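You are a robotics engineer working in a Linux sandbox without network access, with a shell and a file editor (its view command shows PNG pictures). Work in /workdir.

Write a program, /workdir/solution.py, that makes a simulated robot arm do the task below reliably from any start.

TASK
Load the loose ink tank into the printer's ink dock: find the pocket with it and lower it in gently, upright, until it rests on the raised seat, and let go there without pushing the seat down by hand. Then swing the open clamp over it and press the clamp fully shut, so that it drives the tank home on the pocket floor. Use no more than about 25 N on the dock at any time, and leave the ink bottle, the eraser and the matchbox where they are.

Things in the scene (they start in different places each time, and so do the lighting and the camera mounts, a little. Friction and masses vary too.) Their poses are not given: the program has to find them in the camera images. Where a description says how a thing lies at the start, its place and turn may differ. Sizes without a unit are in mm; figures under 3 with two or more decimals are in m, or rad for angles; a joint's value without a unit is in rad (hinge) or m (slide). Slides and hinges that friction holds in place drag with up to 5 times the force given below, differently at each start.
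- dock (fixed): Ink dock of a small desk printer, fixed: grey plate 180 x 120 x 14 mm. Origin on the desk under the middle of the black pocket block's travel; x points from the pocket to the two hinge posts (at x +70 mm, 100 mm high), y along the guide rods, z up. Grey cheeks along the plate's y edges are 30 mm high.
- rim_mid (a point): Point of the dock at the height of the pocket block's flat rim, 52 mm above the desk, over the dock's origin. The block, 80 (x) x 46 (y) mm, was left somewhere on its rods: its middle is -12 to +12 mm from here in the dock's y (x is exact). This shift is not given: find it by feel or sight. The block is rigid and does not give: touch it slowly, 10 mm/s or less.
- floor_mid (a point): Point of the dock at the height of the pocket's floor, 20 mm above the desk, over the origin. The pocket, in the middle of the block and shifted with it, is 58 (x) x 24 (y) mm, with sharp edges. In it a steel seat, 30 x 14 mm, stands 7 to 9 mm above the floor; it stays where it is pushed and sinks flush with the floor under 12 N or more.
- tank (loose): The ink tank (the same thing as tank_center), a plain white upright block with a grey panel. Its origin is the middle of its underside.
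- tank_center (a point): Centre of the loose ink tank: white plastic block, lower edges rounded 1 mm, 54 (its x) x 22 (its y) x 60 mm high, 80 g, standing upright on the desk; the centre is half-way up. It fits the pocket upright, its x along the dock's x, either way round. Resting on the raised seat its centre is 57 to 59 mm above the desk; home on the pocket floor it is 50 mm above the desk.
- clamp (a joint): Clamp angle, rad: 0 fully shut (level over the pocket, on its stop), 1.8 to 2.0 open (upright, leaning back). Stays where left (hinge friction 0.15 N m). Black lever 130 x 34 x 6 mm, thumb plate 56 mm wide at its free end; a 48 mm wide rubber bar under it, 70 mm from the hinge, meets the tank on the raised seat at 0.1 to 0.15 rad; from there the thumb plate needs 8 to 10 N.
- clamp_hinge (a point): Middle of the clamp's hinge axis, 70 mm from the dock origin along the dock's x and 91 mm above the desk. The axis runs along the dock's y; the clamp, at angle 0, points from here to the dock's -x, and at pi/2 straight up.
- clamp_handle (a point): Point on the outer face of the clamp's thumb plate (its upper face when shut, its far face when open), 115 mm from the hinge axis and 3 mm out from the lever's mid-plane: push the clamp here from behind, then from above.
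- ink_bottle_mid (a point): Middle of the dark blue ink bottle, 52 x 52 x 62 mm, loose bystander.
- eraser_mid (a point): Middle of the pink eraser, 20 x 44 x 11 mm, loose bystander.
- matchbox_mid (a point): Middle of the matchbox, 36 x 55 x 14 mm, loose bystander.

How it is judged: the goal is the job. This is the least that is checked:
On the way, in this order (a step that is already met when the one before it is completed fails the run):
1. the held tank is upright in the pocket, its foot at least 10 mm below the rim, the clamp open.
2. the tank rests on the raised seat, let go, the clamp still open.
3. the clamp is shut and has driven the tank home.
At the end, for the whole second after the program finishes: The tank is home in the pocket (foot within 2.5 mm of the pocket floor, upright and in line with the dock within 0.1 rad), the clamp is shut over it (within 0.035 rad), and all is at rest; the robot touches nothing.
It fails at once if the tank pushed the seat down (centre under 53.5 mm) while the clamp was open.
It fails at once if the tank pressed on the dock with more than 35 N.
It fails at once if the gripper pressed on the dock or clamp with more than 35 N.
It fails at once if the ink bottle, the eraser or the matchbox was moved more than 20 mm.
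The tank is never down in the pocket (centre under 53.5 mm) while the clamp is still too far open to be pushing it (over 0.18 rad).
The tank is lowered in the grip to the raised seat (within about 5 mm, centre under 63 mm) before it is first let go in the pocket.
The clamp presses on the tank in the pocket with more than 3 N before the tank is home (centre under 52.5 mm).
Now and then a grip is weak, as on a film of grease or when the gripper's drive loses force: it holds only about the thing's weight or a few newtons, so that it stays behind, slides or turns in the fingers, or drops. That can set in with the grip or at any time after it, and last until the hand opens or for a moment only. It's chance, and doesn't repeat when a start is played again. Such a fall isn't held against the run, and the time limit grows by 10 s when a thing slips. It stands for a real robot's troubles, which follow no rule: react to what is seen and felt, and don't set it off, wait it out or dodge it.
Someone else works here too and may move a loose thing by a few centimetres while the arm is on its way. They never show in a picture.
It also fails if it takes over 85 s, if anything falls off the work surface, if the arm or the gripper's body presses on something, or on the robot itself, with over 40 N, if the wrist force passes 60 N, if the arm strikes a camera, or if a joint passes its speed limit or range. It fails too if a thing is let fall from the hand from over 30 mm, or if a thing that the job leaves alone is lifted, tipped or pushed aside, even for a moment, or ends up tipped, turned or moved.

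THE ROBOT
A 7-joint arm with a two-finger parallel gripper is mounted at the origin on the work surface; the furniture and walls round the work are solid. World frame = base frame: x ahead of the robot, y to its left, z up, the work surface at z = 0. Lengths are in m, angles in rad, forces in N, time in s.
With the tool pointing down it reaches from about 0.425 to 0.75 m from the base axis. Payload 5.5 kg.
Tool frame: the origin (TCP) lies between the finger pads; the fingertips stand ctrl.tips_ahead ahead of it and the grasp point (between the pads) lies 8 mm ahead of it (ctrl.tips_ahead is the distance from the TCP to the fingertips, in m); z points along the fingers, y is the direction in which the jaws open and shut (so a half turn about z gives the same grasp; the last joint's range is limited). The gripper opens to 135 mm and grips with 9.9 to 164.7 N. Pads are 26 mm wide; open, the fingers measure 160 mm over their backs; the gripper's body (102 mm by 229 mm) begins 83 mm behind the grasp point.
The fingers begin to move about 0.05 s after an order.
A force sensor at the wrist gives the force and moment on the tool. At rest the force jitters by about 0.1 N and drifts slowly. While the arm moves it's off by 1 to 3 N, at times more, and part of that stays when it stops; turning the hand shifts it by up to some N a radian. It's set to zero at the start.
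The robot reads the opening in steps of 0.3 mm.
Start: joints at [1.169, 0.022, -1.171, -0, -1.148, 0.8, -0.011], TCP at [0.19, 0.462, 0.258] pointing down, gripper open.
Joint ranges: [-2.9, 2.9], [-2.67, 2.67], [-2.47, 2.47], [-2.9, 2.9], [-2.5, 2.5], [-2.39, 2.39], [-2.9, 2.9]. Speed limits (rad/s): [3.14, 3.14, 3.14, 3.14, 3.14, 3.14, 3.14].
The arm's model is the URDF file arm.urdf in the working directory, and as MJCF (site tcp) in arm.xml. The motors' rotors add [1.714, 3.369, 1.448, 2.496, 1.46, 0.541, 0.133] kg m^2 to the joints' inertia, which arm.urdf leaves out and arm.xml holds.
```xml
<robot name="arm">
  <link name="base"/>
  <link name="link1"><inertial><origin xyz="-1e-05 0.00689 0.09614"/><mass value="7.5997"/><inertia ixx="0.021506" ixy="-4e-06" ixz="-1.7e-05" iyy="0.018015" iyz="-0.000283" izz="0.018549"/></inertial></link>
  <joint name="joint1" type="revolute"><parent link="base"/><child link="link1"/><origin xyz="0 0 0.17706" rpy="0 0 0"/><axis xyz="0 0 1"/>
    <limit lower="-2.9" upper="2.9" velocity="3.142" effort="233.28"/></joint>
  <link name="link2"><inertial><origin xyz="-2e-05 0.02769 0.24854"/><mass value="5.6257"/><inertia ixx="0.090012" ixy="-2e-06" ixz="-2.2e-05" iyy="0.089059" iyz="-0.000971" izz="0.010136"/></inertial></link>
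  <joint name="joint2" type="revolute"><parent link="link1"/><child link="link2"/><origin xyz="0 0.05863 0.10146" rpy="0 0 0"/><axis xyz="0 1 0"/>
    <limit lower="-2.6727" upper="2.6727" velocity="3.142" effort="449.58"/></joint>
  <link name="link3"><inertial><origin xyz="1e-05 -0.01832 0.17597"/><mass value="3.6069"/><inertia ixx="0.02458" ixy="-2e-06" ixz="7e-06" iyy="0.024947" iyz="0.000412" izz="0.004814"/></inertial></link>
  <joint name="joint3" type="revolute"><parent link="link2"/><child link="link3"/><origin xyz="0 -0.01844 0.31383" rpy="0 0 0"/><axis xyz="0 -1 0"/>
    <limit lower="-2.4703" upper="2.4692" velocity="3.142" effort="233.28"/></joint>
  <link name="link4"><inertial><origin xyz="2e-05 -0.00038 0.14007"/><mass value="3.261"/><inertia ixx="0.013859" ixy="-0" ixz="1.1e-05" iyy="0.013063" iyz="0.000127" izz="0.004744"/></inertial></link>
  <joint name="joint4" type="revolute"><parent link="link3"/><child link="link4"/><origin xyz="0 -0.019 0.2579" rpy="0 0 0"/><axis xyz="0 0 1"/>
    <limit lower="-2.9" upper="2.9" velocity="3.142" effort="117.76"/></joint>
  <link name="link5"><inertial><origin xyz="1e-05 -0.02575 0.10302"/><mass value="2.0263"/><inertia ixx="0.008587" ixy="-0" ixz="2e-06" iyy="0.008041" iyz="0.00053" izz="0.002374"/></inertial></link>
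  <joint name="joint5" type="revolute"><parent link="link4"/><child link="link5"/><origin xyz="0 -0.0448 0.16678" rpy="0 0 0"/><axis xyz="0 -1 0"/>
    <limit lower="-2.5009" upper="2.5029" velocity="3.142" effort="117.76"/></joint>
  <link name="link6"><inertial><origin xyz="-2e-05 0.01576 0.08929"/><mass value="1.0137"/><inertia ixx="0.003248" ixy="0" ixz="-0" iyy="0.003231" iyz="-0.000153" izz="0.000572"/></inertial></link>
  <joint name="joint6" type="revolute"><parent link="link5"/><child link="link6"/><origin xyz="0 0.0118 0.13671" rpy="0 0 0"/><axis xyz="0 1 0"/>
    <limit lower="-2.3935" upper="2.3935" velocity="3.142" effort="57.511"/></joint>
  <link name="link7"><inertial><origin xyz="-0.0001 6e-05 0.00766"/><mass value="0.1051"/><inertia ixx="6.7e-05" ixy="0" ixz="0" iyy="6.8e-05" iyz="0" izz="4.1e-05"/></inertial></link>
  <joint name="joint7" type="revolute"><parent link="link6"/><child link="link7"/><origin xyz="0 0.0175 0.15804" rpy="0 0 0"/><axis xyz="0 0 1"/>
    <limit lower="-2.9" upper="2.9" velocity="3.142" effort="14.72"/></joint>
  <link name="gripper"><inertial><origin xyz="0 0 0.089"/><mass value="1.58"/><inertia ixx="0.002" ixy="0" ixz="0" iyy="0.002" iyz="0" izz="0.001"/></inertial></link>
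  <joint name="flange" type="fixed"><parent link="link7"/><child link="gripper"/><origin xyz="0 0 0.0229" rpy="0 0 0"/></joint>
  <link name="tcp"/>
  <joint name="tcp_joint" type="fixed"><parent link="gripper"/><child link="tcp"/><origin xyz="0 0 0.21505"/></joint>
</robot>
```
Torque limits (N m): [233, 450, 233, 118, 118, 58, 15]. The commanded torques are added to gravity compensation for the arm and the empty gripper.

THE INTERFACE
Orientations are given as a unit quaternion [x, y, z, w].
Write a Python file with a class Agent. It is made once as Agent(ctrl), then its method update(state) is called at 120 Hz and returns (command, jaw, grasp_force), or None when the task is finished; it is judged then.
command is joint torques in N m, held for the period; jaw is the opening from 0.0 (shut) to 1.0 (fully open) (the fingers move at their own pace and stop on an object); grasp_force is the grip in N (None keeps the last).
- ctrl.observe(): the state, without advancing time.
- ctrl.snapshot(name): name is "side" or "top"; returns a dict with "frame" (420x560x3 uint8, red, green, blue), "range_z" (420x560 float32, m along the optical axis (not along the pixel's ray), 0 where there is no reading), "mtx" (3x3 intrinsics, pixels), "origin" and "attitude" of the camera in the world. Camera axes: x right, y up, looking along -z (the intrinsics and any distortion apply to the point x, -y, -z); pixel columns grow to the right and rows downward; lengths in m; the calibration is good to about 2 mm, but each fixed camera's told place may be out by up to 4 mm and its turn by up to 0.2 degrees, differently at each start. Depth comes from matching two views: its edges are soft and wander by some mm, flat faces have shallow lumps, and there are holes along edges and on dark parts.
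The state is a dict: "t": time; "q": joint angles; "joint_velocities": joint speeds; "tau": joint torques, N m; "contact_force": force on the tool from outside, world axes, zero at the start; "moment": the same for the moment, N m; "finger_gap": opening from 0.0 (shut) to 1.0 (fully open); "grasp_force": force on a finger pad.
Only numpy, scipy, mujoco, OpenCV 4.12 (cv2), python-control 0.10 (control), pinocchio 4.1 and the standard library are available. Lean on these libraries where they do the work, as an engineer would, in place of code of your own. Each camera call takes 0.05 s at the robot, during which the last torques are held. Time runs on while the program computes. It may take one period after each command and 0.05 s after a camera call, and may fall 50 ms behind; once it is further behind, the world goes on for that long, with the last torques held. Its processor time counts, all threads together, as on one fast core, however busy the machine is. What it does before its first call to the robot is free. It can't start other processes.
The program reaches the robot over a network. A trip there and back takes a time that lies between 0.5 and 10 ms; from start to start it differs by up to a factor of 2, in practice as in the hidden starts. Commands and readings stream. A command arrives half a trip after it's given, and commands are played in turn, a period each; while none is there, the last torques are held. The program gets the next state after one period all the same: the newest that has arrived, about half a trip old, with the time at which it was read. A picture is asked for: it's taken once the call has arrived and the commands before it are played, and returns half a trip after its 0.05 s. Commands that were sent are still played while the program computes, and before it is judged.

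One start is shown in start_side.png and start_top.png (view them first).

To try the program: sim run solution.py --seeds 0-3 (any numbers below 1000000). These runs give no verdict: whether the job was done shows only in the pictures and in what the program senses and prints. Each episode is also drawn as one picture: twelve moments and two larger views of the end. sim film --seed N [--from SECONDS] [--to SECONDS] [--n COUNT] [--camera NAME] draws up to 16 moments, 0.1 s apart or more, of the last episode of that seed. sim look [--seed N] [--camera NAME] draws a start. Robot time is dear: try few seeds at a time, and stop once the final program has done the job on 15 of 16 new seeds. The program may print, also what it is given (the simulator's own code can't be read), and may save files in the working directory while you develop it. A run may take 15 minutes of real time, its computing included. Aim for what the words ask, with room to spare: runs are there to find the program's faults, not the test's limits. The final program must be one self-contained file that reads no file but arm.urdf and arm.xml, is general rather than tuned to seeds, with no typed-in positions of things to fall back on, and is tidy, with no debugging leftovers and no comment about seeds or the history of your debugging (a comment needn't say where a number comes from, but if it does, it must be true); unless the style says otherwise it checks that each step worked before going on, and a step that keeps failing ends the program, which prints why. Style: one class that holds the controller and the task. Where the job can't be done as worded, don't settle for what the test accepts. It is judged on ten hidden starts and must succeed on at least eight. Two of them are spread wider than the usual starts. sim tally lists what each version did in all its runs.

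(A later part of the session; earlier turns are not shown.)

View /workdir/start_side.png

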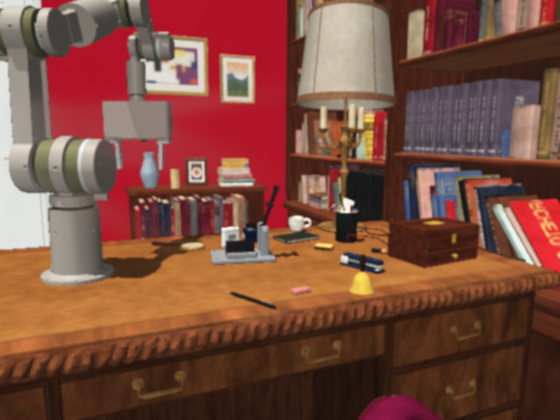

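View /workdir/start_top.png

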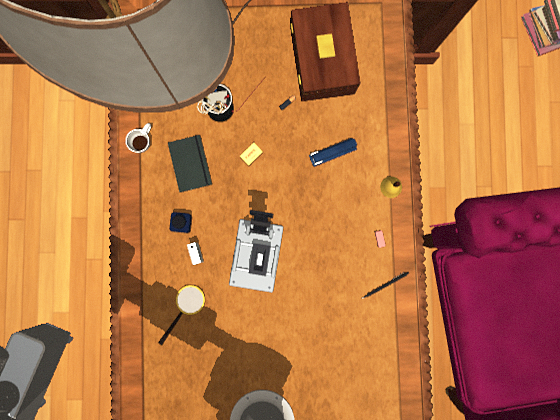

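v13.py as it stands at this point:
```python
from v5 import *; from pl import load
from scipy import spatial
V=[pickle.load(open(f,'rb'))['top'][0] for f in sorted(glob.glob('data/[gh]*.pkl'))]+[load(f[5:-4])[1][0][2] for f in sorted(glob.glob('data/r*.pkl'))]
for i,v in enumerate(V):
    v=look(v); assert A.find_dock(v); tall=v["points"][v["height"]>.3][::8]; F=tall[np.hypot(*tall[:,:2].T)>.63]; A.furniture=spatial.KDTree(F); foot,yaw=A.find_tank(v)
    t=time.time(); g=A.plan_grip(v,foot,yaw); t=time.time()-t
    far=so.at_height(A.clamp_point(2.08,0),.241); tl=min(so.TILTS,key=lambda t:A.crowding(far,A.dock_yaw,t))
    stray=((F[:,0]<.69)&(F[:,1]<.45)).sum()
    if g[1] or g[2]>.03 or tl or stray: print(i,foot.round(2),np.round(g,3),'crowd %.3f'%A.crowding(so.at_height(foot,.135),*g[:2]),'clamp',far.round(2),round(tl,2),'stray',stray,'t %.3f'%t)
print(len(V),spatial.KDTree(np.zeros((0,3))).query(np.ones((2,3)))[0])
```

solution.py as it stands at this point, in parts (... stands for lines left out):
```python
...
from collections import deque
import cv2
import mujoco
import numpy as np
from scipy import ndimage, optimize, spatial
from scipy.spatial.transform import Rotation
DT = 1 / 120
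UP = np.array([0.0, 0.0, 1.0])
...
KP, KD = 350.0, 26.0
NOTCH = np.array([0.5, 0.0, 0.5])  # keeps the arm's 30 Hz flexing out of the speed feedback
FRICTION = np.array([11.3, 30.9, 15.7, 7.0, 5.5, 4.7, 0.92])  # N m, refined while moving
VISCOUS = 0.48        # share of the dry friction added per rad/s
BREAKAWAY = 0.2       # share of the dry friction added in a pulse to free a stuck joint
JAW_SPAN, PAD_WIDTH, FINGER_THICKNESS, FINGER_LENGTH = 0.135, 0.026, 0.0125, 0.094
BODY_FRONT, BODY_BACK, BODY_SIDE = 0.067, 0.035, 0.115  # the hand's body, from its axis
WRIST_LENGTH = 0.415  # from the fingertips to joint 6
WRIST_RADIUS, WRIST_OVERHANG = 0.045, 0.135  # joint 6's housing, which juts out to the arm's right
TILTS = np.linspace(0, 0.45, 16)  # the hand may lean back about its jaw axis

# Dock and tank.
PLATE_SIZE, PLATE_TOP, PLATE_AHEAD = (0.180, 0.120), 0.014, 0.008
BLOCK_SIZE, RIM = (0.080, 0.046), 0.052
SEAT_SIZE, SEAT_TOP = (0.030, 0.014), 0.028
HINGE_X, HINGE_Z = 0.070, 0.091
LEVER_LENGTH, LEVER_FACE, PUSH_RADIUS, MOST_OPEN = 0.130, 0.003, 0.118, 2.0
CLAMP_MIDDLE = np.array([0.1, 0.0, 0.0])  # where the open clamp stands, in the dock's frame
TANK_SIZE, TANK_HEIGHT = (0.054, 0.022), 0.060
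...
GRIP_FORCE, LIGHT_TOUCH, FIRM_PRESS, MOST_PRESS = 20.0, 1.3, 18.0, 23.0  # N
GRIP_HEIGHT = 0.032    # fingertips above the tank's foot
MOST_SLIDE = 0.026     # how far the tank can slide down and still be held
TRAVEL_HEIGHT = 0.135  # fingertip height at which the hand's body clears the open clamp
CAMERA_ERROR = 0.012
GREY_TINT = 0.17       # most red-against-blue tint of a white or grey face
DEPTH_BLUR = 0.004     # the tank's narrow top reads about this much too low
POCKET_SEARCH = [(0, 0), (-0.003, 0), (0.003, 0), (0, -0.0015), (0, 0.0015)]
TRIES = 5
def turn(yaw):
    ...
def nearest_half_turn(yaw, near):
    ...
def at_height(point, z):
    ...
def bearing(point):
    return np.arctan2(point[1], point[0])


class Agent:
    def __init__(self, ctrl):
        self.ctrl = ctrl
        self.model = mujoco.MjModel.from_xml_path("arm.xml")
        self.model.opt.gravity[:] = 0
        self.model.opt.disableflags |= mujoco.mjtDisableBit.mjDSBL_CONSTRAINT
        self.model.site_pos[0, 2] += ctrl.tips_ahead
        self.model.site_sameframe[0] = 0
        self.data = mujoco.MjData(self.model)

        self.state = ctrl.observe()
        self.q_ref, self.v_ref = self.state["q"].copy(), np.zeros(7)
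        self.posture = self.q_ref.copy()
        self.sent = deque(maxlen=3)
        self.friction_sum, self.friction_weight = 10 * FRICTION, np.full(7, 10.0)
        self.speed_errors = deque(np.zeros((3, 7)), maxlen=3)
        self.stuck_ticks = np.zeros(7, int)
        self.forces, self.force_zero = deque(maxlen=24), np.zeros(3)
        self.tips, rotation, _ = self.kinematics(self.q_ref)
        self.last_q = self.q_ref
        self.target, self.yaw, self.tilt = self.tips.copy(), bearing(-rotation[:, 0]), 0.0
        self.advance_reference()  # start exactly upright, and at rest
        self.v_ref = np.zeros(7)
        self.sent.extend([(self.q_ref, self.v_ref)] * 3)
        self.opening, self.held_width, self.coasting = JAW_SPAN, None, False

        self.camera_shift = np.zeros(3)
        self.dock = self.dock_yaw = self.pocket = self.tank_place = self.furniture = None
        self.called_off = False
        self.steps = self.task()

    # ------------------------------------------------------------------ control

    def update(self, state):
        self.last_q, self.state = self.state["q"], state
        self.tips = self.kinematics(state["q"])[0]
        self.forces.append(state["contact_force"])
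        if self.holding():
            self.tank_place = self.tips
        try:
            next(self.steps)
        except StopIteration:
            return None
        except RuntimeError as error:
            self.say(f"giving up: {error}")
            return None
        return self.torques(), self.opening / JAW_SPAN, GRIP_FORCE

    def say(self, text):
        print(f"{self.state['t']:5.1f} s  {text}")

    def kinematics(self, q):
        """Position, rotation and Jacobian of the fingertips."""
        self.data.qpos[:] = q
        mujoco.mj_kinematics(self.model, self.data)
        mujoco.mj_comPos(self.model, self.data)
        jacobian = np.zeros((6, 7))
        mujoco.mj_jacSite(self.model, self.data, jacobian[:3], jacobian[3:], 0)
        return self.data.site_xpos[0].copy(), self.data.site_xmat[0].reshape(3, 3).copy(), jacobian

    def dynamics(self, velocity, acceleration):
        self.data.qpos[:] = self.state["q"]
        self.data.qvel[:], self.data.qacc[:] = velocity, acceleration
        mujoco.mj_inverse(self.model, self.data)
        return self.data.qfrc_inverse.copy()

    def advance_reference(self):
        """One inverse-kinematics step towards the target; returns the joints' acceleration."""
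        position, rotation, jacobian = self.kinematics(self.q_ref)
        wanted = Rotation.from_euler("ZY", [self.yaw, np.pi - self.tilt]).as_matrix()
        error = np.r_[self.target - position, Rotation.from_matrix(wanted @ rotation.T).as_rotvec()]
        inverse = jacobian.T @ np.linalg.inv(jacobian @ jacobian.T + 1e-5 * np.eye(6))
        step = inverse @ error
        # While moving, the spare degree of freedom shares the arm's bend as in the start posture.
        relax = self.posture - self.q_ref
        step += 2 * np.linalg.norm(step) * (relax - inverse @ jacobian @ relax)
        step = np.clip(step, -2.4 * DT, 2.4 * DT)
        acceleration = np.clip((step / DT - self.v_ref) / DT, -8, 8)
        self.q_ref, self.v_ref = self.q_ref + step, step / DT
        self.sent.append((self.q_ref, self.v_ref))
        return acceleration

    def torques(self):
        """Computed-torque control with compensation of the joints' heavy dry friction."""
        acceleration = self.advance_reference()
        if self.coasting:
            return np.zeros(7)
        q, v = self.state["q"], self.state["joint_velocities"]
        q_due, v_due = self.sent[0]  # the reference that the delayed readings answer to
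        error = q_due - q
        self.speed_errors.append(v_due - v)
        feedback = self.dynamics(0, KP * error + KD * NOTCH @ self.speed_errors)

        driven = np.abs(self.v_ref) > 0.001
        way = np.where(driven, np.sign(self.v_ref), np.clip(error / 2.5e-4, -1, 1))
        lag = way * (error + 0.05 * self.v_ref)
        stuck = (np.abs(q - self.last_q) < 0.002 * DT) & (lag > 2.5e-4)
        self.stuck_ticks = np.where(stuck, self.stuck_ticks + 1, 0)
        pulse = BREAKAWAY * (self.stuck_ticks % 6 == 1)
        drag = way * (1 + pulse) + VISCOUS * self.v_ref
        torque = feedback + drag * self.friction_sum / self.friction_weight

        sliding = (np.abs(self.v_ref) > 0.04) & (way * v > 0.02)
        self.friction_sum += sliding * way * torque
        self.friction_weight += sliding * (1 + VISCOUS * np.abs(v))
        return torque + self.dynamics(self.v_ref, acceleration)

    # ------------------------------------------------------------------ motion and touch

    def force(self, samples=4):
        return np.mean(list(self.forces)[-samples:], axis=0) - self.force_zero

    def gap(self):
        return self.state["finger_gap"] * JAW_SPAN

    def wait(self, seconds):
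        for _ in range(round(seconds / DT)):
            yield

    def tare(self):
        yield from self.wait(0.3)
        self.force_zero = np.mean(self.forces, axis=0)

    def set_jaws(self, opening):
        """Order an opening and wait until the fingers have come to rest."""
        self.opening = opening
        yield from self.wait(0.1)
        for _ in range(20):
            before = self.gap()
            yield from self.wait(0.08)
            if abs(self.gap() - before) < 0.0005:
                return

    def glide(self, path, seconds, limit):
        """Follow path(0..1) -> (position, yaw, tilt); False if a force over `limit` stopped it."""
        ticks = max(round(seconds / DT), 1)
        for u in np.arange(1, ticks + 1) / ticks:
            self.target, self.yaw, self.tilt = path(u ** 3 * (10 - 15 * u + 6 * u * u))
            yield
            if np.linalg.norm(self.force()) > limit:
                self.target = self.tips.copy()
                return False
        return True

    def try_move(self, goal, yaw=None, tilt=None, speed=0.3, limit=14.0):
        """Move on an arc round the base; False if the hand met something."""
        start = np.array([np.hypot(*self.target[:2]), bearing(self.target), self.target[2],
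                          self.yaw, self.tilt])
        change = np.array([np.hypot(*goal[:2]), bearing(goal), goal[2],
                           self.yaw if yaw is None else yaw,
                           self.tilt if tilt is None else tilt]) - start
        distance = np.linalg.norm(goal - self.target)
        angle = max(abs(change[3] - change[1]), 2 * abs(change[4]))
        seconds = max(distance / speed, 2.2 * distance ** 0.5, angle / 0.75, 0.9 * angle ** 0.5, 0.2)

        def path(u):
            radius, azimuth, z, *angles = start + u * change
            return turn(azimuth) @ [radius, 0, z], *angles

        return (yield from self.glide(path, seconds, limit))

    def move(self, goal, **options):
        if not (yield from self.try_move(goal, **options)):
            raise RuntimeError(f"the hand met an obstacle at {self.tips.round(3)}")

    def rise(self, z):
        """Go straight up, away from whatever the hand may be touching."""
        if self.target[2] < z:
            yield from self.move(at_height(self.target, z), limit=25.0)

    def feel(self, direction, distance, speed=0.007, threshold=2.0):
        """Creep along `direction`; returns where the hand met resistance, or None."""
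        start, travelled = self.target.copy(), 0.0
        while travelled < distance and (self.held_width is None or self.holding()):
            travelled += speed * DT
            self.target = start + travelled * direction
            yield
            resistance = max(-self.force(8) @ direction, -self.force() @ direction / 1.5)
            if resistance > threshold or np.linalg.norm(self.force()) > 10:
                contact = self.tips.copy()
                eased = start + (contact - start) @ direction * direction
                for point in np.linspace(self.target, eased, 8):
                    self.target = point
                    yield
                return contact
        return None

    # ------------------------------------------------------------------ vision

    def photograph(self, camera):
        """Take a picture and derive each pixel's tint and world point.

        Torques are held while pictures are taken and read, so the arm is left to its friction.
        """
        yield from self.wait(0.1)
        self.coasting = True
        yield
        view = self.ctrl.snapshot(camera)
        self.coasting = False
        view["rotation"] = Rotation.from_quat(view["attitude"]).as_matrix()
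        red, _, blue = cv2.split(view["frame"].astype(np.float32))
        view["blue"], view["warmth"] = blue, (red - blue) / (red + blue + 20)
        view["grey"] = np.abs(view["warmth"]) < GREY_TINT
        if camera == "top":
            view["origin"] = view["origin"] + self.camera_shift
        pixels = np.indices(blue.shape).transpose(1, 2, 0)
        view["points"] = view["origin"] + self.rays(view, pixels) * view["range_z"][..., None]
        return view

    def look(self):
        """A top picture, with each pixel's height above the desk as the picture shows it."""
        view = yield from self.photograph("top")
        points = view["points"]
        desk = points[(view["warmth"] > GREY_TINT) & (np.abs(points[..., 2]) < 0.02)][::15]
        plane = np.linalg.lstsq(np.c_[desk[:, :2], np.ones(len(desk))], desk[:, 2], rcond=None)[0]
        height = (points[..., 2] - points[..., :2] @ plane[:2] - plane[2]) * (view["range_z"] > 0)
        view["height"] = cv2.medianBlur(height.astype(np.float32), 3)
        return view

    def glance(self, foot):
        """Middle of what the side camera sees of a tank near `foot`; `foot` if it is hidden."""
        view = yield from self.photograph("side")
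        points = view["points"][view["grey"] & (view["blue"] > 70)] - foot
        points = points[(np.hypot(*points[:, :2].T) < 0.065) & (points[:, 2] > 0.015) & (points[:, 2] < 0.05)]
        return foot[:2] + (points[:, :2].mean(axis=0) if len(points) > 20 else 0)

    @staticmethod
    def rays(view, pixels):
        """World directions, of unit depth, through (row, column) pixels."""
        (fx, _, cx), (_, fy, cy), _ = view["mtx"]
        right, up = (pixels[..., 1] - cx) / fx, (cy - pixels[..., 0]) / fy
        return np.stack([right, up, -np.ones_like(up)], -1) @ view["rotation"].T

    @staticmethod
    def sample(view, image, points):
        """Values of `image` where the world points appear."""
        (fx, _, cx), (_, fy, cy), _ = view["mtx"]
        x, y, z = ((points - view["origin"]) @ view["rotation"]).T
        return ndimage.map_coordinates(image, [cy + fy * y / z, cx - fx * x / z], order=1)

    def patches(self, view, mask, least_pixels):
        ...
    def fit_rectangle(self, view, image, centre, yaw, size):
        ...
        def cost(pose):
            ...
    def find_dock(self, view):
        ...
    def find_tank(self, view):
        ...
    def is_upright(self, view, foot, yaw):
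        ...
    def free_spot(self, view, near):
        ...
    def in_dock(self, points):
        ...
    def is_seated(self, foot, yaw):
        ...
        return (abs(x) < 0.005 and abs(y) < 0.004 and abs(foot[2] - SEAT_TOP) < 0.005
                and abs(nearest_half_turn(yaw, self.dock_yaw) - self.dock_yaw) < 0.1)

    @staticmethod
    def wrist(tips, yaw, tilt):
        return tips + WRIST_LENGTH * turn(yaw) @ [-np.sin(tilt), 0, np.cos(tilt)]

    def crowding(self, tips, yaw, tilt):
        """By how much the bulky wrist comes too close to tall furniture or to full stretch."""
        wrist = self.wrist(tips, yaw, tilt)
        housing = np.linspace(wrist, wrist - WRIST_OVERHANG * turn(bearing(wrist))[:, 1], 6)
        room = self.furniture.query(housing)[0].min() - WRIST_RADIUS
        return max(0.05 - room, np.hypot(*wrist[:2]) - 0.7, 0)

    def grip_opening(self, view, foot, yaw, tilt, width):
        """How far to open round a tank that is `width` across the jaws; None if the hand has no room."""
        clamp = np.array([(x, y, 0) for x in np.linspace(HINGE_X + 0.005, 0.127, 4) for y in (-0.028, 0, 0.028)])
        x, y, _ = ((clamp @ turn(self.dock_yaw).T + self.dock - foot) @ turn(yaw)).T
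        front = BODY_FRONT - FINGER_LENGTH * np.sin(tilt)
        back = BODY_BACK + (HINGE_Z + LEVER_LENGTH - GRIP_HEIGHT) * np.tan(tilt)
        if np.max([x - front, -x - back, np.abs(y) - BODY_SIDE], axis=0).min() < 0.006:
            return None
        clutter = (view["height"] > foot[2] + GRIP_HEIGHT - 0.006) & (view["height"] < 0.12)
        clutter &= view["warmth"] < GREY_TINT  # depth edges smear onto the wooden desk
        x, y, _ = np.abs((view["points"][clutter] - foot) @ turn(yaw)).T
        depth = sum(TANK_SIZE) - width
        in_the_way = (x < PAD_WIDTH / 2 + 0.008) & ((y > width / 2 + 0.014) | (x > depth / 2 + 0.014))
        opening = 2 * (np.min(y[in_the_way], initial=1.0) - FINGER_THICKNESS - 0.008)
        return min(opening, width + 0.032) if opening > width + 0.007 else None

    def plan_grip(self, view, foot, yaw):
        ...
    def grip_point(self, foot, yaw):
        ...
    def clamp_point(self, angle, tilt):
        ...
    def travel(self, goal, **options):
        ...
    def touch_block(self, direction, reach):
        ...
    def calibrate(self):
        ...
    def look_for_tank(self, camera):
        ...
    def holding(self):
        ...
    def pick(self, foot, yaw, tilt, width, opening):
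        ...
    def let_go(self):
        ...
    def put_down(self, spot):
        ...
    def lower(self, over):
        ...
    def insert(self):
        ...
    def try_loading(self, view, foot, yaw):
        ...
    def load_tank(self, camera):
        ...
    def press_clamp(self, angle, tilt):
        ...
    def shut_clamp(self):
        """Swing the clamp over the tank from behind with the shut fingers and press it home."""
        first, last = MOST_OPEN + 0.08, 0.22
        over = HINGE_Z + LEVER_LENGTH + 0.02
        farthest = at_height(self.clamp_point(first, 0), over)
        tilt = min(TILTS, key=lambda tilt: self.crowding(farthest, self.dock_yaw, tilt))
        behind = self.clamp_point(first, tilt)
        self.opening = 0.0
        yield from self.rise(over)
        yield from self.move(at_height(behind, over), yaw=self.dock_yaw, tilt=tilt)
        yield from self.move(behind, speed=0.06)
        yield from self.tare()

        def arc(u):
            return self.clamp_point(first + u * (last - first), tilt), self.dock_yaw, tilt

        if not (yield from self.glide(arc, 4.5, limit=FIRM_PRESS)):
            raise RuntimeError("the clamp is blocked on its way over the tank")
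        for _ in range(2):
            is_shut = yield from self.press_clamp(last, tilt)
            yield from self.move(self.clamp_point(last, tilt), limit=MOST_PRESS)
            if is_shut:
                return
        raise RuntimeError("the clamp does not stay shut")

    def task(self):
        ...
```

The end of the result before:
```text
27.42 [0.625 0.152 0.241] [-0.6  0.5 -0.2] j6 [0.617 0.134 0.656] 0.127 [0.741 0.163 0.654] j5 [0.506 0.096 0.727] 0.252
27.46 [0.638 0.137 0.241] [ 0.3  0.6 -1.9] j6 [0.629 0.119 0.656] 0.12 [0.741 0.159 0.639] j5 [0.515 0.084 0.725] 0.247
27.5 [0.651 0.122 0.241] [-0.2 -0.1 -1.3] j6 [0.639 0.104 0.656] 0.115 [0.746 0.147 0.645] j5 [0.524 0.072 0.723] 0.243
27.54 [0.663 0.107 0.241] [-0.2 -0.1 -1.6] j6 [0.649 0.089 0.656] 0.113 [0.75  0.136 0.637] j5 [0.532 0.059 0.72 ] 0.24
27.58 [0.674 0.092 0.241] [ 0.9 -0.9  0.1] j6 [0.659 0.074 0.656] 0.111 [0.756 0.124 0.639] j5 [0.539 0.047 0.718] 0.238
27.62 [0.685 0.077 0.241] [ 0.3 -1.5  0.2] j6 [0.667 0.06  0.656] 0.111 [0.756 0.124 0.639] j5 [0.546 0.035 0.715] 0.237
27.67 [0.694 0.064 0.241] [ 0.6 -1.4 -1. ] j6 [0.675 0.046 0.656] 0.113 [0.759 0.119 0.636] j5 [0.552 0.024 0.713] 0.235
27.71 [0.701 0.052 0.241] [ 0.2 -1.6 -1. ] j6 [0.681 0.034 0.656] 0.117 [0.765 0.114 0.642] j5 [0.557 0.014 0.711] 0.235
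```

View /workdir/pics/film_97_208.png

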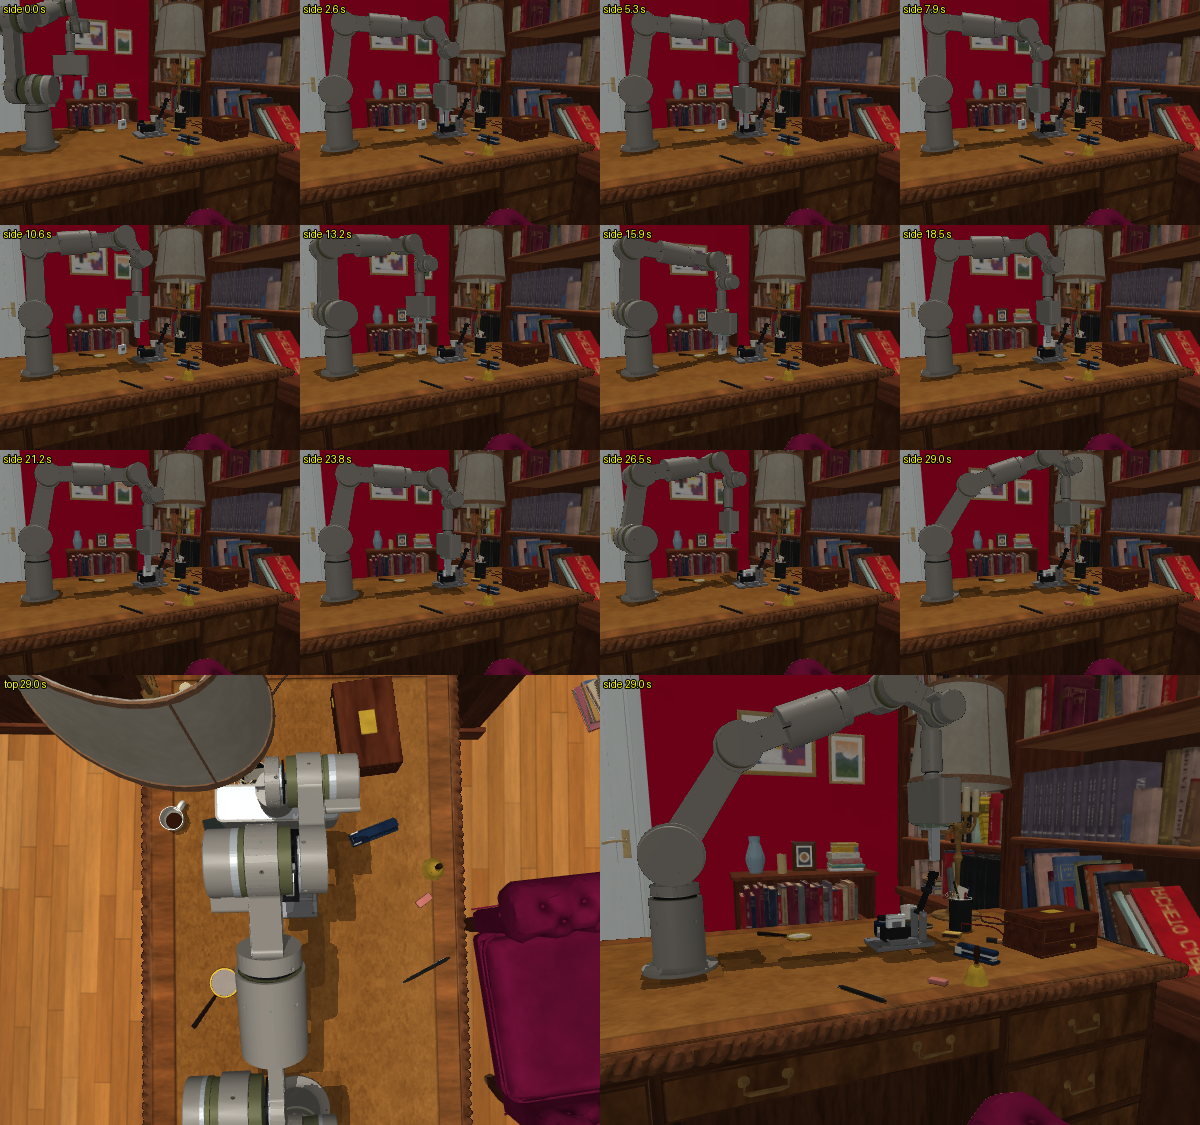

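```bash
cd /workdir; python - <<'E'
s=open('solution.py').read()
def rep(a,b):
    global s
    assert s.count(a)==1,(a,s.count(a)); s=s.replace(a,b)
a=s.index("    @staticmethod\n    def wrist"); b=s.index("    def grip_opening")
s=s[:a]+'''    def crowding(self, tips, yaw, tilt):
        """By how much the wrist or the hand's body comes too close to tall furniture or to full stretch."""
        hand = Rotation.from_euler("ZY", [yaw, -tilt])
        wrist = tips + hand.apply(WRIST_LENGTH * UP)
        housing = np.linspace(wrist, wrist - WRIST_OVERHANG * turn(bearing(wrist))[:, 1], 6)
        body = tips + hand.apply([(BODY_BACK, y, BODY_TOP) for y in np.linspace(-BODY_SIDE, BODY_SIDE, 9)])
        room = min(self.furniture.query(housing)[0].min() - WRIST_RADIUS, self.furniture.query(body)[0].min())
        return max(0.05 - room, np.hypot(*wrist[:2]) - 0.7, 0)

'''+s[b:]
rep("WRIST_LENGTH = 0.415  # from the fingertips to joint 6","BODY_TOP, WRIST_LENGTH = 0.234, 0.415  # from the fingertips to the flange and to joint 6")
rep("over = HINGE_Z + LEVER_LENGTH + 0.02","over = HINGE_Z + LEVER_LENGTH + 0.014")
rep('''        yield from self.move(at_height(behind, over), yaw=self.dock_yaw, tilt=tilt)
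''','''        yield from self.move(at_height(self.dock, over), yaw=self.dock_yaw, tilt=tilt)
        yield from self.move(at_height(behind, over))
''')
open('solution.py','w').write(s)
E
sed -i 's/2.08,0),.241)/2.08,0),.235)/' v13.py; python v13.py | awk '{print}' | cut -c1-130 | grep -v 'clamp.*\] 0.0 stray'; python mkdev.py; sim run dev.py --seeds 208,1,311 | grep -v -e fric
```

```text
0 [0.49 0.24 0.  ] [0.346 0.    0.022 0.054] crowd 0.000 clamp [0.74 0.   0.24] 0.27 stray 0 t 0.007
9 [0.65 0.04 0.  ] [-0.288  0.36   0.022  0.054] crowd 0.000 clamp [ 0.7  -0.1   0.24] 0.03 stray 0 t 0.010
14 [0.53 0.31 0.  ] [0.301 0.    0.022 0.054] crowd 0.000 clamp [0.69 0.   0.24] 0.18 stray 0 t 0.009
16 [0.54 0.19 0.  ] [0.06  0.    0.022 0.054] crowd 0.000 clamp [0.71 0.   0.24] 0.24 stray 0 t 0.009
17 [0.47 0.32 0.  ] [-0.53   0.     0.022  0.054] crowd 0.000 clamp [0.71 0.01 0.24] 0.42 stray 0 t 0.007
28 [0.5  0.33 0.  ] [0.041 0.    0.022 0.054] crowd 0.000 clamp [ 0.7  -0.    0.24] 0.09 stray 0 t 0.009
33 [0.43 0.19 0.  ] [-1.029  0.     0.022  0.054] crowd 0.000 clamp [ 0.73 -0.05  0.24] 0.33 stray 0 t 0.007
36 [0.64 0.32 0.  ] [-0.33   0.21   0.022  0.054] crowd 0.000 clamp [0.72 0.04 0.24] 0.27 stray 0 t 0.009
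39 [0.46 0.22 0.  ] [0.826 0.    0.022 0.054] crowd 0.000 clamp [ 0.71 -0.16  0.24] 0.09 stray 0 t 0.010
52 [0.41 0.32 0.  ] [-0.487  0.     0.022  0.054] crowd 0.000 clamp [ 0.71 -0.02  0.24] 0.21 stray 0 t 0.007
56 [0.69 0.12 0.  ] [1.667 0.12  0.054 0.086] crowd 0.023 clamp [0.7  0.02 0.24] 0.21 stray 0 t 0.010
57 [0.47 0.21 0.  ] [0.448 0.    0.022 0.054] crowd 0.000 clamp [0.72 0.02 0.24] 0.36 stray 0 t 0.009
61 [0.52 0.22 0.  ] [-0.474  0.     0.022  0.054] crowd 0.000 clamp [ 0.69 -0.04  0.24] 0.18 stray 0 t 0.009
62 [0.64 0.32 0.  ] [-0.33   0.21   0.022  0.054] crowd 0.000 clamp [0.72 0.04 0.24] 0.27 stray 0 t 0.009
66 [0.65 0.04 0.  ] [-0.29   0.36   0.022  0.054] crowd 0.000 clamp [ 0.7  -0.1   0.24] 0.03 stray 0 t 0.010
67 [0.55 0.22 0.  ] [-0.411  0.     0.022  0.054] crowd 0.000 clamp [ 0.73 -0.01  0.24] 0.3 stray 0 t 0.009
70 [0.69 0.12 0.  ] [1.667 0.12  0.054 0.086] crowd 0.023 clamp [0.7  0.02 0.24] 0.21 stray 0 t 0.010
72 [0.47 0.21 0.  ] [0.448 0.    0.022 0.054] crowd 0.000 clamp [0.72 0.02 0.24] 0.36 stray 0 t 0.009
76 [0.65 0.28 0.  ] [0.196 0.18  0.022 0.054] crowd 0.000 clamp [0.65 0.01 0.24] 0.03 stray 0 t 0.008
77 [0.54 0.2  0.  ] [-0.129  0.     0.022  0.054] crowd 0.000 clamp [0.68 0.02 0.24] 0.24 stray 0 t 0.009
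81 [0.57 0.13 0.  ] [0.171 0.    0.022 0.054] crowd 0.000 clamp [ 0.72 -0.04  0.24] 0.27 stray 0 t 0.009
84 [0.59 0.13 0.  ] [-0.183  0.09   0.022  0.054] crowd 0.000 clamp [0.72 0.02 0.24] 0.21 stray 0 t 0.009
86 [0.49 0.24 0.  ] [0.346 0.    0.022 0.054] crowd 0.000 clamp [0.74 0.   0.24] 0.24 stray 0 t 0.010
91 [0.65 0.04 0.  ] [-0.29   0.36   0.022  0.054] crowd 0.000 clamp [ 0.7  -0.1   0.24] 0.03 stray 0 t 0.010
92 [0.64 0.32 0.  ] [-0.33   0.21   0.022  0.054] crowd 0.000 clamp [0.72 0.04 0.24] 0.27 stray 0 t 0.009
93 [0.51 0.21 0.  ] [-0.007  0.     0.022  0.054] crowd 0.000 clamp [ 0.7  -0.12  0.24] 0.03 stray 0 t 0.009
95 [inf inf]
seed 208: ran (41.76 s)
  peaks (forces smoothed over 0.04 s; joint_speed as a share of its limit): {'wrist_N': 18.27, 'joint_speed': 0.41}
  printed:
    log r2003271688
     10.0 s  block felt +0.1, -1.8 mm from where it was seen
     24.0 s  tank lowered to 28.6 mm above the desk
     26.1 s  the tank is seen standing in the pocket
     39.8 s  clamp pressed with 18 N; it rests at -0.004 rad
     40.5 s  the tank is home and the clamp is shut
seed 1: ran (42.46 s)
  peaks (forces smoothed over 0.04 s; joint_speed as a share of its limit): {'wrist_N': 17.78, 'joint_speed': 0.41}
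  printed:
    log r2227065703
      9.7 s  block felt +1.6, -5.7 mm from where it was seen
     24.6 s  tank lowered to 27.8 mm above the desk
     26.7 s  the tank is seen standing in the pocket
     40.5 s  clamp pressed with 18 N; it rests at -0.003 rad
     41.2 s  the tank is home and the clamp is shut
seed 311: ran (55.41 s)
  peaks (forces smoothed over 0.04 s; joint_speed as a share of its limit): {'wrist_N': 17.34, 'joint_speed': 0.48}
  printed:
    log r1870680390
      9.2 s  block felt -6.3, -0.9 mm from where it was seen
     17.7 s  no room to grip the tank's broad faces; moving it into the open
     37.7 s  tank lowered to 28.6 mm above the desk
     39.8 s  the tank is seen standing in the pocket
     53.5 s  clamp pressed with 18 N; it rests at -0.003 rad
     54.1 s  the tank is home and the clamp is shut
seed 1 drawn, picture: /workdir/pics/film_100_1.png
seed 208 drawn, picture: /workdir/pics/film_100_208.png
seed 311 drawn, picture: /workdir/pics/film_100_311.png
3 run
```

```bash
cd /workdir; python - <<'E'
import re
s=open('solution.py').read()
print([n for n in set(re.findall(r'\b[A-Z][A-Z_]{1,}\b',s)) if len(re.findall(r'\b'+n+r'\b',s))<2],[n for n in re.findall(r'def (\w+)',s) if len(re.findall(r'\b'+n+r'\b',s))<2], max(map(len,s.splitlines())),len(s.splitlines()), 'DEV' in s)
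E
sim run solution.py --seeds 5000-5007 | grep -v drawn
```

```bash
cd /workdir; sim run solution.py --seeds 5008-5015 | grep -v drawn
```

```text
['CC_STAT_AREA', 'MORPH_CLOSE'] ['__init__', 'update'] 118 689 False
seed 5000: ran (43.0 s)
  peaks (forces smoothed over 0.04 s; joint_speed as a share of its limit): {'wrist_N': 17.49, 'joint_speed': 0.47}; upsets: ['tank was moved 32 mm at 1.0 s']
  printed:
     10.0 s  block felt -5.4, +0.4 mm from where it was seen
     25.2 s  tank lowered to 28.2 mm above the desk
     27.3 s  the tank is seen standing in the pocket
     41.0 s  clamp pressed with 19 N; it rests at 0.000 rad
     41.7 s  the tank is home and the clamp is shut
seed 5001: ran (42.48 s)
  peaks (forces smoothed over 0.04 s; joint_speed as a share of its limit): {'wrist_N': 18.08, 'joint_speed': 0.4}
  printed:
     10.7 s  block felt +0.6, +2.1 mm from where it was seen
     24.6 s  tank lowered to 28.3 mm above the desk
     26.7 s  the tank is seen standing in the pocket
     40.5 s  clamp pressed with 19 N; it rests at -0.004 rad
     41.2 s  the tank is home and the clamp is shut
seed 5002: ran (42.86 s)
  peaks (forces smoothed over 0.04 s; joint_speed as a share of its limit): {'wrist_N': 17.99, 'joint_speed': 0.43}; upsets: ['tank was moved 31 mm at 0.9 s']
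  printed:
      9.6 s  block felt -2.3, -3.8 mm from where it was seen
     25.0 s  tank lowered to 27.5 mm above the desk
     27.1 s  the tank is seen standing in the pocket
     40.9 s  clamp pressed with 18 N; it rests at -0.001 rad
     41.6 s  the tank is home and the clamp is shut
seed 5003: ran (43.71 s)
  peaks (forces smoothed over 0.04 s; joint_speed as a share of its limit): {'wrist_N': 18.03, 'joint_speed': 0.47}; upsets: ['tank was moved 25 mm at 1.1 s']
  printed:
     10.9 s  block felt +0.3, +1.6 mm from where it was seen
     25.9 s  tank lowered to 28.3 mm above the desk
     28.0 s  the tank is seen standing in the pocket
     41.8 s  clamp pressed with 18 N; it rests at -0.000 rad
     42.4 s  the tank is home and the clamp is shut
seed 5004: ran (56.23 s)
  peaks (forces smoothed over 0.04 s; joint_speed as a share of its limit): {'wrist_N': 17.44, 'joint_speed': 0.45}
  printed:
     10.8 s  block felt +2.4, -0.2 mm from where it was seen
     17.9 s  the tank is not in the grip
     24.3 s  the tank is not in the grip
     38.5 s  tank lowered to 27.8 mm above the desk
     40.6 s  the tank is seen standing in the pocket
     54.3 s  clamp pressed with 18 N; it rests at -0.000 rad
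     54.9 s  the tank is home and the clamp is shut
seed 5005: ran (42.84 s)
  peaks (forces smoothed over 0.04 s; joint_speed as a share of its limit): {'wrist_N': 17.71, 'joint_speed': 0.45}
  printed:
     11.0 s  block felt +1.2, +3.8 mm from where it was seen
     25.0 s  tank lowered to 28.1 mm above the desk
     27.1 s  the tank is seen standing in the pocket
     40.9 s  clamp pressed with 18 N; it rests at -0.002 rad
     41.5 s  the tank is home and the clamp is shut
seed 5006: ran (43.66 s)
  peaks (forces smoothed over 0.04 s; joint_speed as a share of its limit): {'wrist_N': 16.96, 'joint_speed': 0.45}
  printed:
     10.8 s  block felt +3.3, -2.2 mm from where it was seen
     25.9 s  tank lowered to 28.6 mm above the desk
     27.9 s  the tank is seen standing in the pocket
     41.7 s  clamp pressed with 18 N; it rests at 0.001 rad
     42.4 s  the tank is home and the clamp is shut
seed 5007: ran (42.86 s)
  peaks (forces smoothed over 0.04 s; joint_speed as a share of its limit): {'wrist_N': 17.82, 'joint_speed': 0.49}
  printed:
     10.0 s  block felt +0.5, -2.3 mm from where it was seen
     25.1 s  tank lowered to 27.1 mm above the desk
     27.2 s  the tank is seen standing in the pocket
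     40.9 s  clamp pressed with 18 N; it rests at 0.000 rad
     41.6 s  the tank is home and the clamp is shut
8 run
```

```text
seed 5008: ran (42.61 s)
  peaks (forces smoothed over 0.04 s; joint_speed as a share of its limit): {'wrist_N': 17.38, 'joint_speed': 0.46}
  printed:
     10.6 s  block felt +1.1, +0.7 mm from where it was seen
     24.9 s  tank lowered to 31.6 mm above the desk
     26.9 s  the tank is seen standing in the pocket
     40.6 s  clamp pressed with 18 N; it rests at 0.000 rad
     41.3 s  the tank is home and the clamp is shut
seed 5009: ran (42.78 s)
  peaks (forces smoothed over 0.04 s; joint_speed as a share of its limit): {'wrist_N': 17.7, 'joint_speed': 0.45}; upsets: ['tank was moved 29 mm at 1.0 s']
  printed:
     10.4 s  block felt -3.0, +3.2 mm from where it was seen
     24.9 s  tank lowered to 27.3 mm above the desk
     27.0 s  the tank is seen standing in the pocket
     40.8 s  clamp pressed with 18 N; it rests at -0.003 rad
     41.5 s  the tank is home and the clamp is shut
seed 5010: ran (43.23 s)
  peaks (forces smoothed over 0.04 s; joint_speed as a share of its limit): {'wrist_N': 17.41, 'joint_speed': 0.44}; upsets: ['tank was moved 34 mm at 0.9 s']
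  printed:
     10.8 s  block felt -0.2, +3.3 mm from where it was seen
     25.6 s  tank lowered to 28.1 mm above the desk
     27.6 s  the tank is seen standing in the pocket
     41.3 s  clamp pressed with 18 N; it rests at 0.000 rad
     41.9 s  the tank is home and the clamp is shut
seed 5011: ran (42.3 s)
  peaks (forces smoothed over 0.04 s; joint_speed as a share of its limit): {'wrist_N': 18.11, 'joint_speed': 0.45}
  printed:
     10.3 s  block felt -1.1, +0.8 mm from where it was seen
     24.5 s  tank lowered to 27.6 mm above the desk
     26.6 s  the tank is seen standing in the pocket
     40.3 s  clamp pressed with 19 N; it rests at -0.000 rad
     41.0 s  the tank is home and the clamp is shut
seed 5012: ran (42.16 s)
  peaks (forces smoothed over 0.04 s; joint_speed as a share of its limit): {'wrist_N': 17.1, 'joint_speed': 0.43}
  printed:
      9.9 s  block felt -0.4, -1.2 mm from where it was seen
     24.5 s  tank lowered to 27.9 mm above the desk
     26.6 s  the tank is seen standing in the pocket
     40.2 s  clamp pressed with 18 N; it rests at 0.000 rad
     40.9 s  the tank is home and the clamp is shut
seed 5013: ran (42.94 s)
  peaks (forces smoothed over 0.04 s; joint_speed as a share of its limit): {'wrist_N': 18.34, 'joint_speed': 0.45}; upsets: ['tank was moved 25 mm at 1.2 s']
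  printed:
     10.4 s  block felt -5.9, +5.0 mm from where it was seen
     25.1 s  tank lowered to 27.3 mm above the desk
     27.2 s  the tank is seen standing in the pocket
     41.0 s  clamp pressed with 18 N; it rests at 0.000 rad
     41.6 s  the tank is home and the clamp is shut
seed 5014: ran (43.04 s)
  peaks (forces smoothed over 0.04 s; joint_speed as a share of its limit): {'wrist_N': 18.29, 'joint_speed': 0.49}
  printed:
     11.2 s  block felt +2.1, +3.6 mm from where it was seen
     25.2 s  tank lowered to 28.8 mm above the desk
     27.3 s  the tank is seen standing in the pocket
     41.1 s  clamp pressed with 18 N; it rests at -0.000 rad
     41.7 s  the tank is home and the clamp is shut
seed 5015: ran (43.18 s)
  peaks (forces smoothed over 0.04 s; joint_speed as a share of its limit): {'wrist_N': 18.58, 'joint_speed': 0.44}; upsets: ['tank was moved 31 mm at 0.9 s']
  printed:
      9.8 s  block felt -4.5, -0.7 mm from where it was seen
     25.3 s  tank lowered to 28.6 mm above the desk
     27.4 s  the tank is seen standing in the pocket
     41.2 s  clamp pressed with 18 N; it rests at 0.000 rad
     41.9 s  the tank is home and the clamp is shut
8 run
```

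```bash
cd /workdir; f=$(sim film --seed 5004 --from 15.5 --to 24.5 --n 16 --camera side | cut -d' ' -f2); cp $f pics/b.png; python - <<'E'
import cv2,glob,numpy as np
T=[cv2.resize(cv2.imread(glob.glob('pics/film_*_%d.png'%s)[-1])[850:1010,790:1030],None,fx=1.8,fy=1.8,interpolation=cv2.INTER_CUBIC) for s in range(5000,5016)]
cv2.imwrite('pics/a.png',cv2.convertScaleAbs(np.vstack([np.hstack(T[k:k+4]) for k in range(0,16,4)]),alpha=1.7))
E
sim tally
```

View /workdir/pics/a.png

View /workdir/pics/b.png

```text
versions 1-1: 12 runs
version 2, t1.py: 1 runs, on seeds 2; peak wrist force 4 N, highest fall 0 mm, largest shift of a thing to be left alone 0 mm
version 3, t1.py: 1 runs, on seeds 2; peak wrist force 4 N, highest fall 0 mm, largest shift of a thing to be left alone 0 mm
version 4, dev.py: 1 runs, on seeds 2; peak wrist force 36 N, highest fall 0 mm, largest shift of a thing to be left alone 0 mm
version 5, dev.py: 8 runs, on seeds 0-7; peak wrist force 20 N, highest fall 0 mm, largest shift of a thing to be left alone 0 mm
version 6, grab.py: 40 runs, on seeds 100-139; peak wrist force 0 N, highest fall 0 mm, largest shift of a thing to be left alone 0 mm
version 7, dev.py: 16 runs, on seeds 9,117,124,131,200-211; peak wrist force 18 N, highest fall 0 mm, largest shift of a thing to be left alone 0 mm
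version 8, dev.py: 8 runs, on seeds 300-307; peak wrist force 19 N, highest fall 59 mm, largest shift of a thing to be left alone 0 mm
version 9, dev.py: 3 runs, on seeds 9,125,300; peak wrist force 18 N, highest fall 0 mm, largest shift of a thing to be left alone 0 mm
version 10, dev.py: 4 runs, on seeds 310-313; peak wrist force 19 N, highest fall 80 mm, largest shift of a thing to be left alone 0 mm
version 11, dev.py: 3 runs, on seeds 124,208,311; peak wrist force 18 N, highest fall 0 mm, largest shift of a thing to be left alone 0 mm
version 12, dev.py: 3 runs, on seeds 1,208,311; peak wrist force 18 N, highest fall 0 mm, largest shift of a thing to be left alone 0 mm
version 13, solution.py as it stands: 16 runs, on seeds 5000-5015; peak wrist force 19 N, highest fall 0 mm, largest shift of a thing to be left alone 0 mm
```

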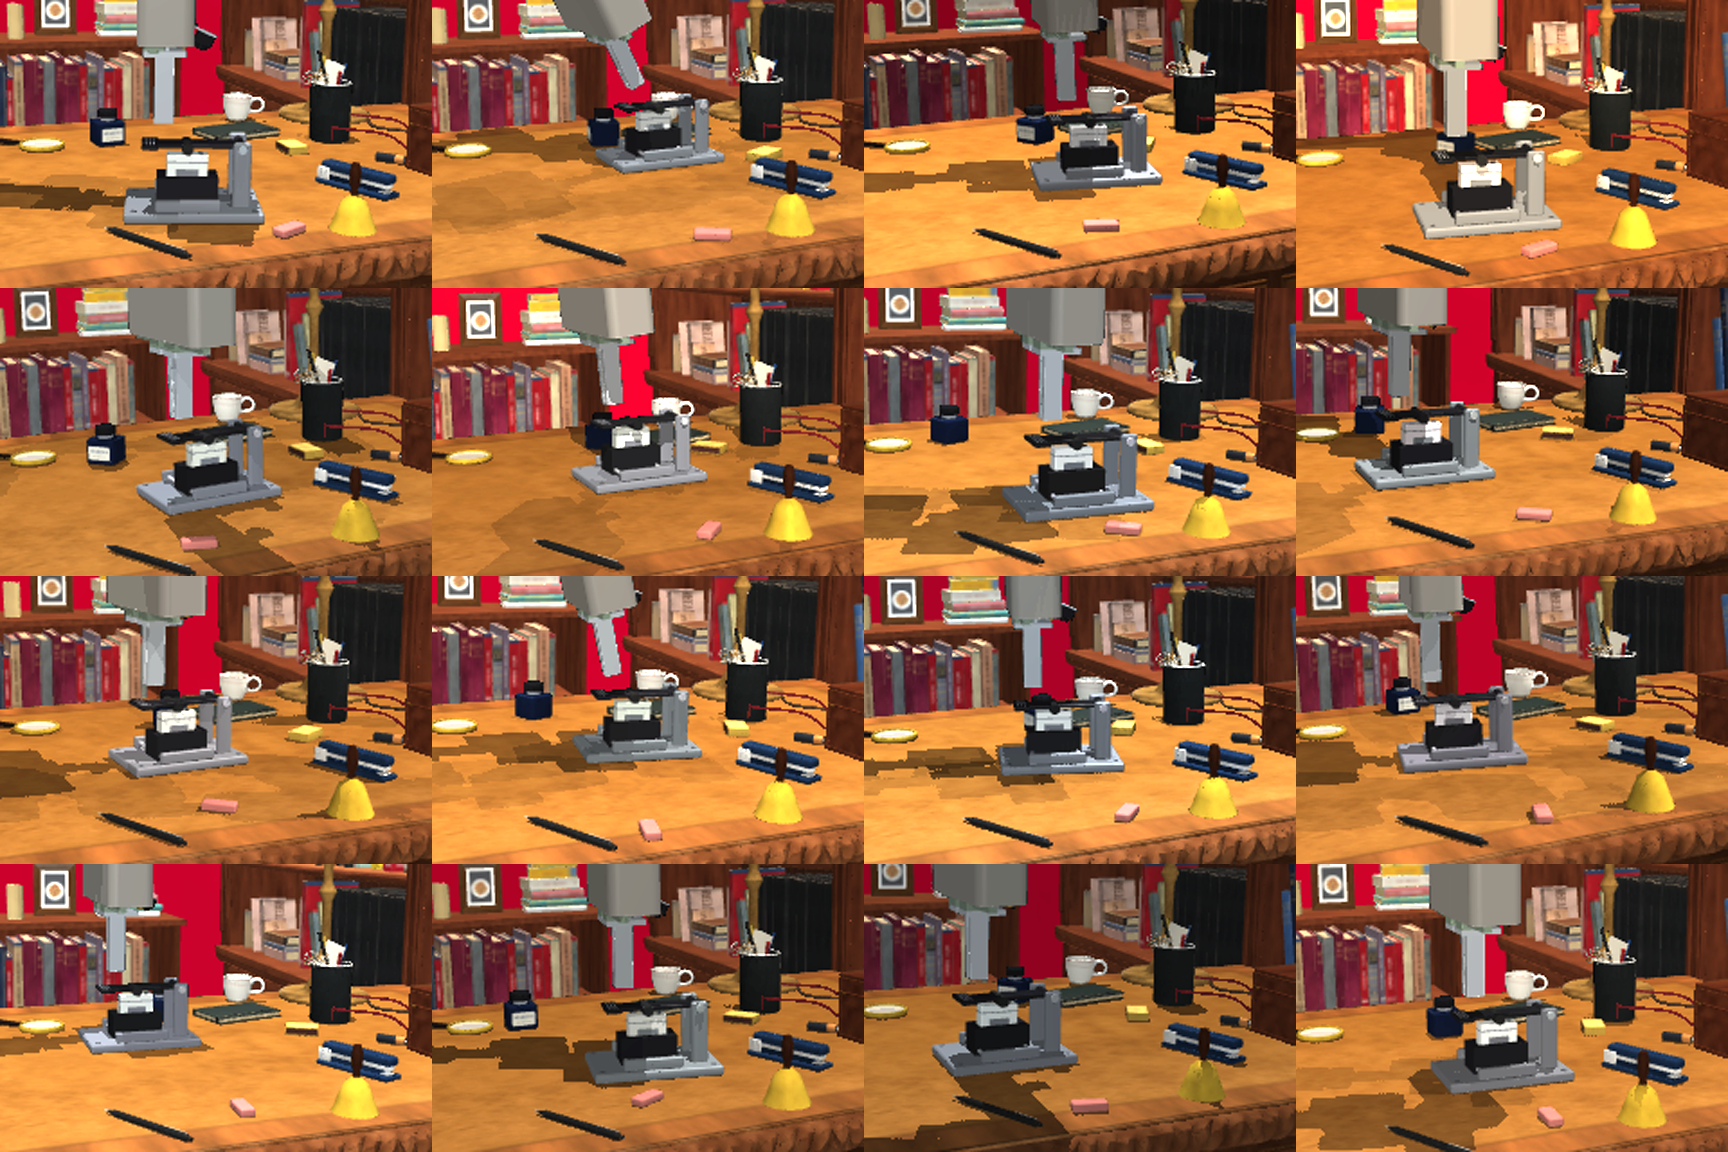

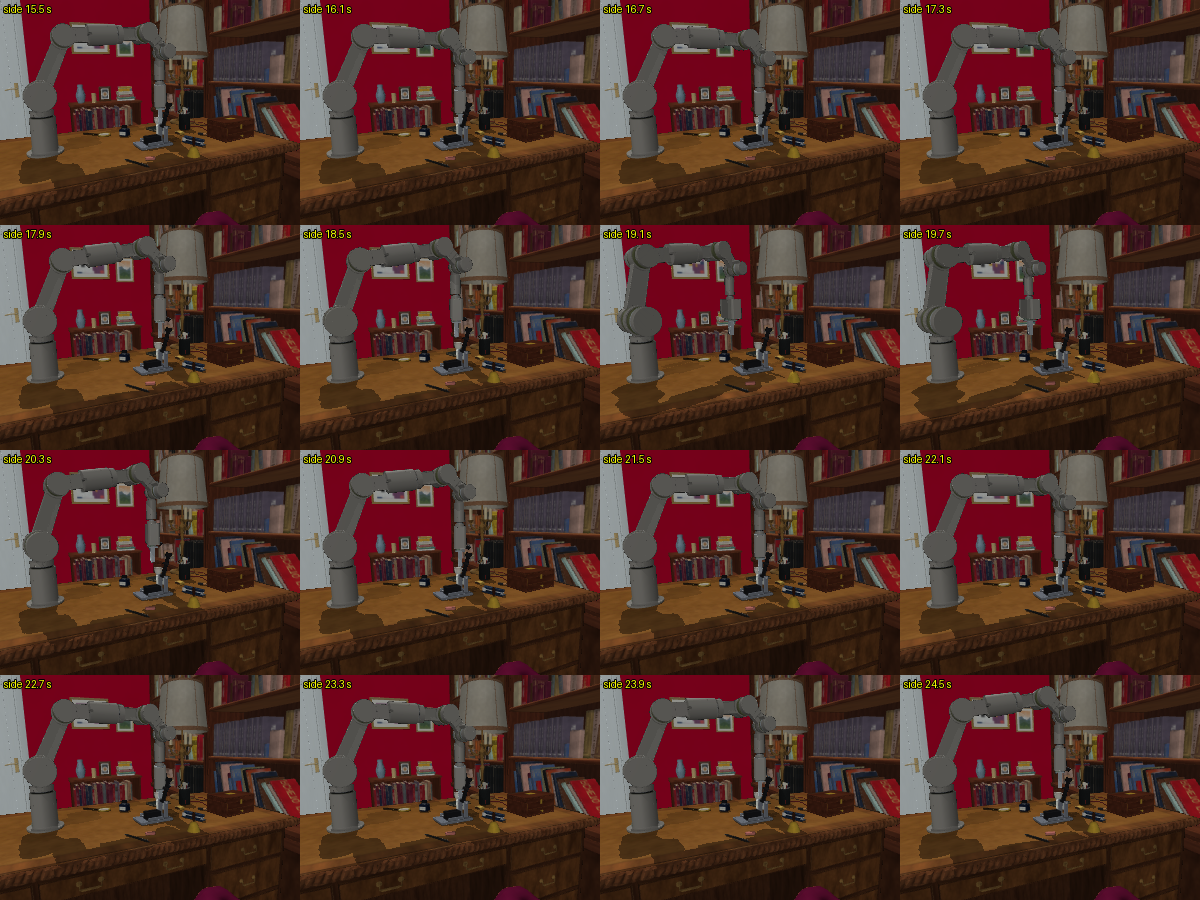

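```bash
cd /workdir; sim run solution.py --seeds 5004,5008 | grep -v drawn; mkdir -p dev && mv $(ls *.py | grep -v solution.py) dev/; rm -rf __pycache__; ls
```

```text
seed 5004: ran (43.53 s)
  peaks (forces smoothed over 0.04 s; joint_speed as a share of its limit): {'wrist_N': 18.43, 'joint_speed': 0.45}
  printed:
     10.8 s  block felt +2.4, -0.2 mm from where it was seen
     25.7 s  tank lowered to 27.9 mm above the desk
     27.8 s  the tank is seen standing in the pocket
     41.6 s  clamp pressed with 18 N; it rests at 0.000 rad
     42.2 s  the tank is home and the clamp is shut
seed 5008: ran (43.38 s)
  peaks (forces smoothed over 0.04 s; joint_speed as a share of its limit): {'wrist_N': 17.82, 'joint_speed': 0.46}
  printed:
     10.6 s  block felt +1.1, +0.7 mm from where it was seen
     25.6 s  tank lowered to 27.8 mm above the desk
     27.7 s  the tank is seen standing in the pocket
     41.4 s  clamp pressed with 18 N; it rests at 0.000 rad
     42.1 s  the tank is home and the clamp is shut
2 run
arm.urdf
arm.xml
data
dev
pics
solution.py
start_side.png
start_top.png
```

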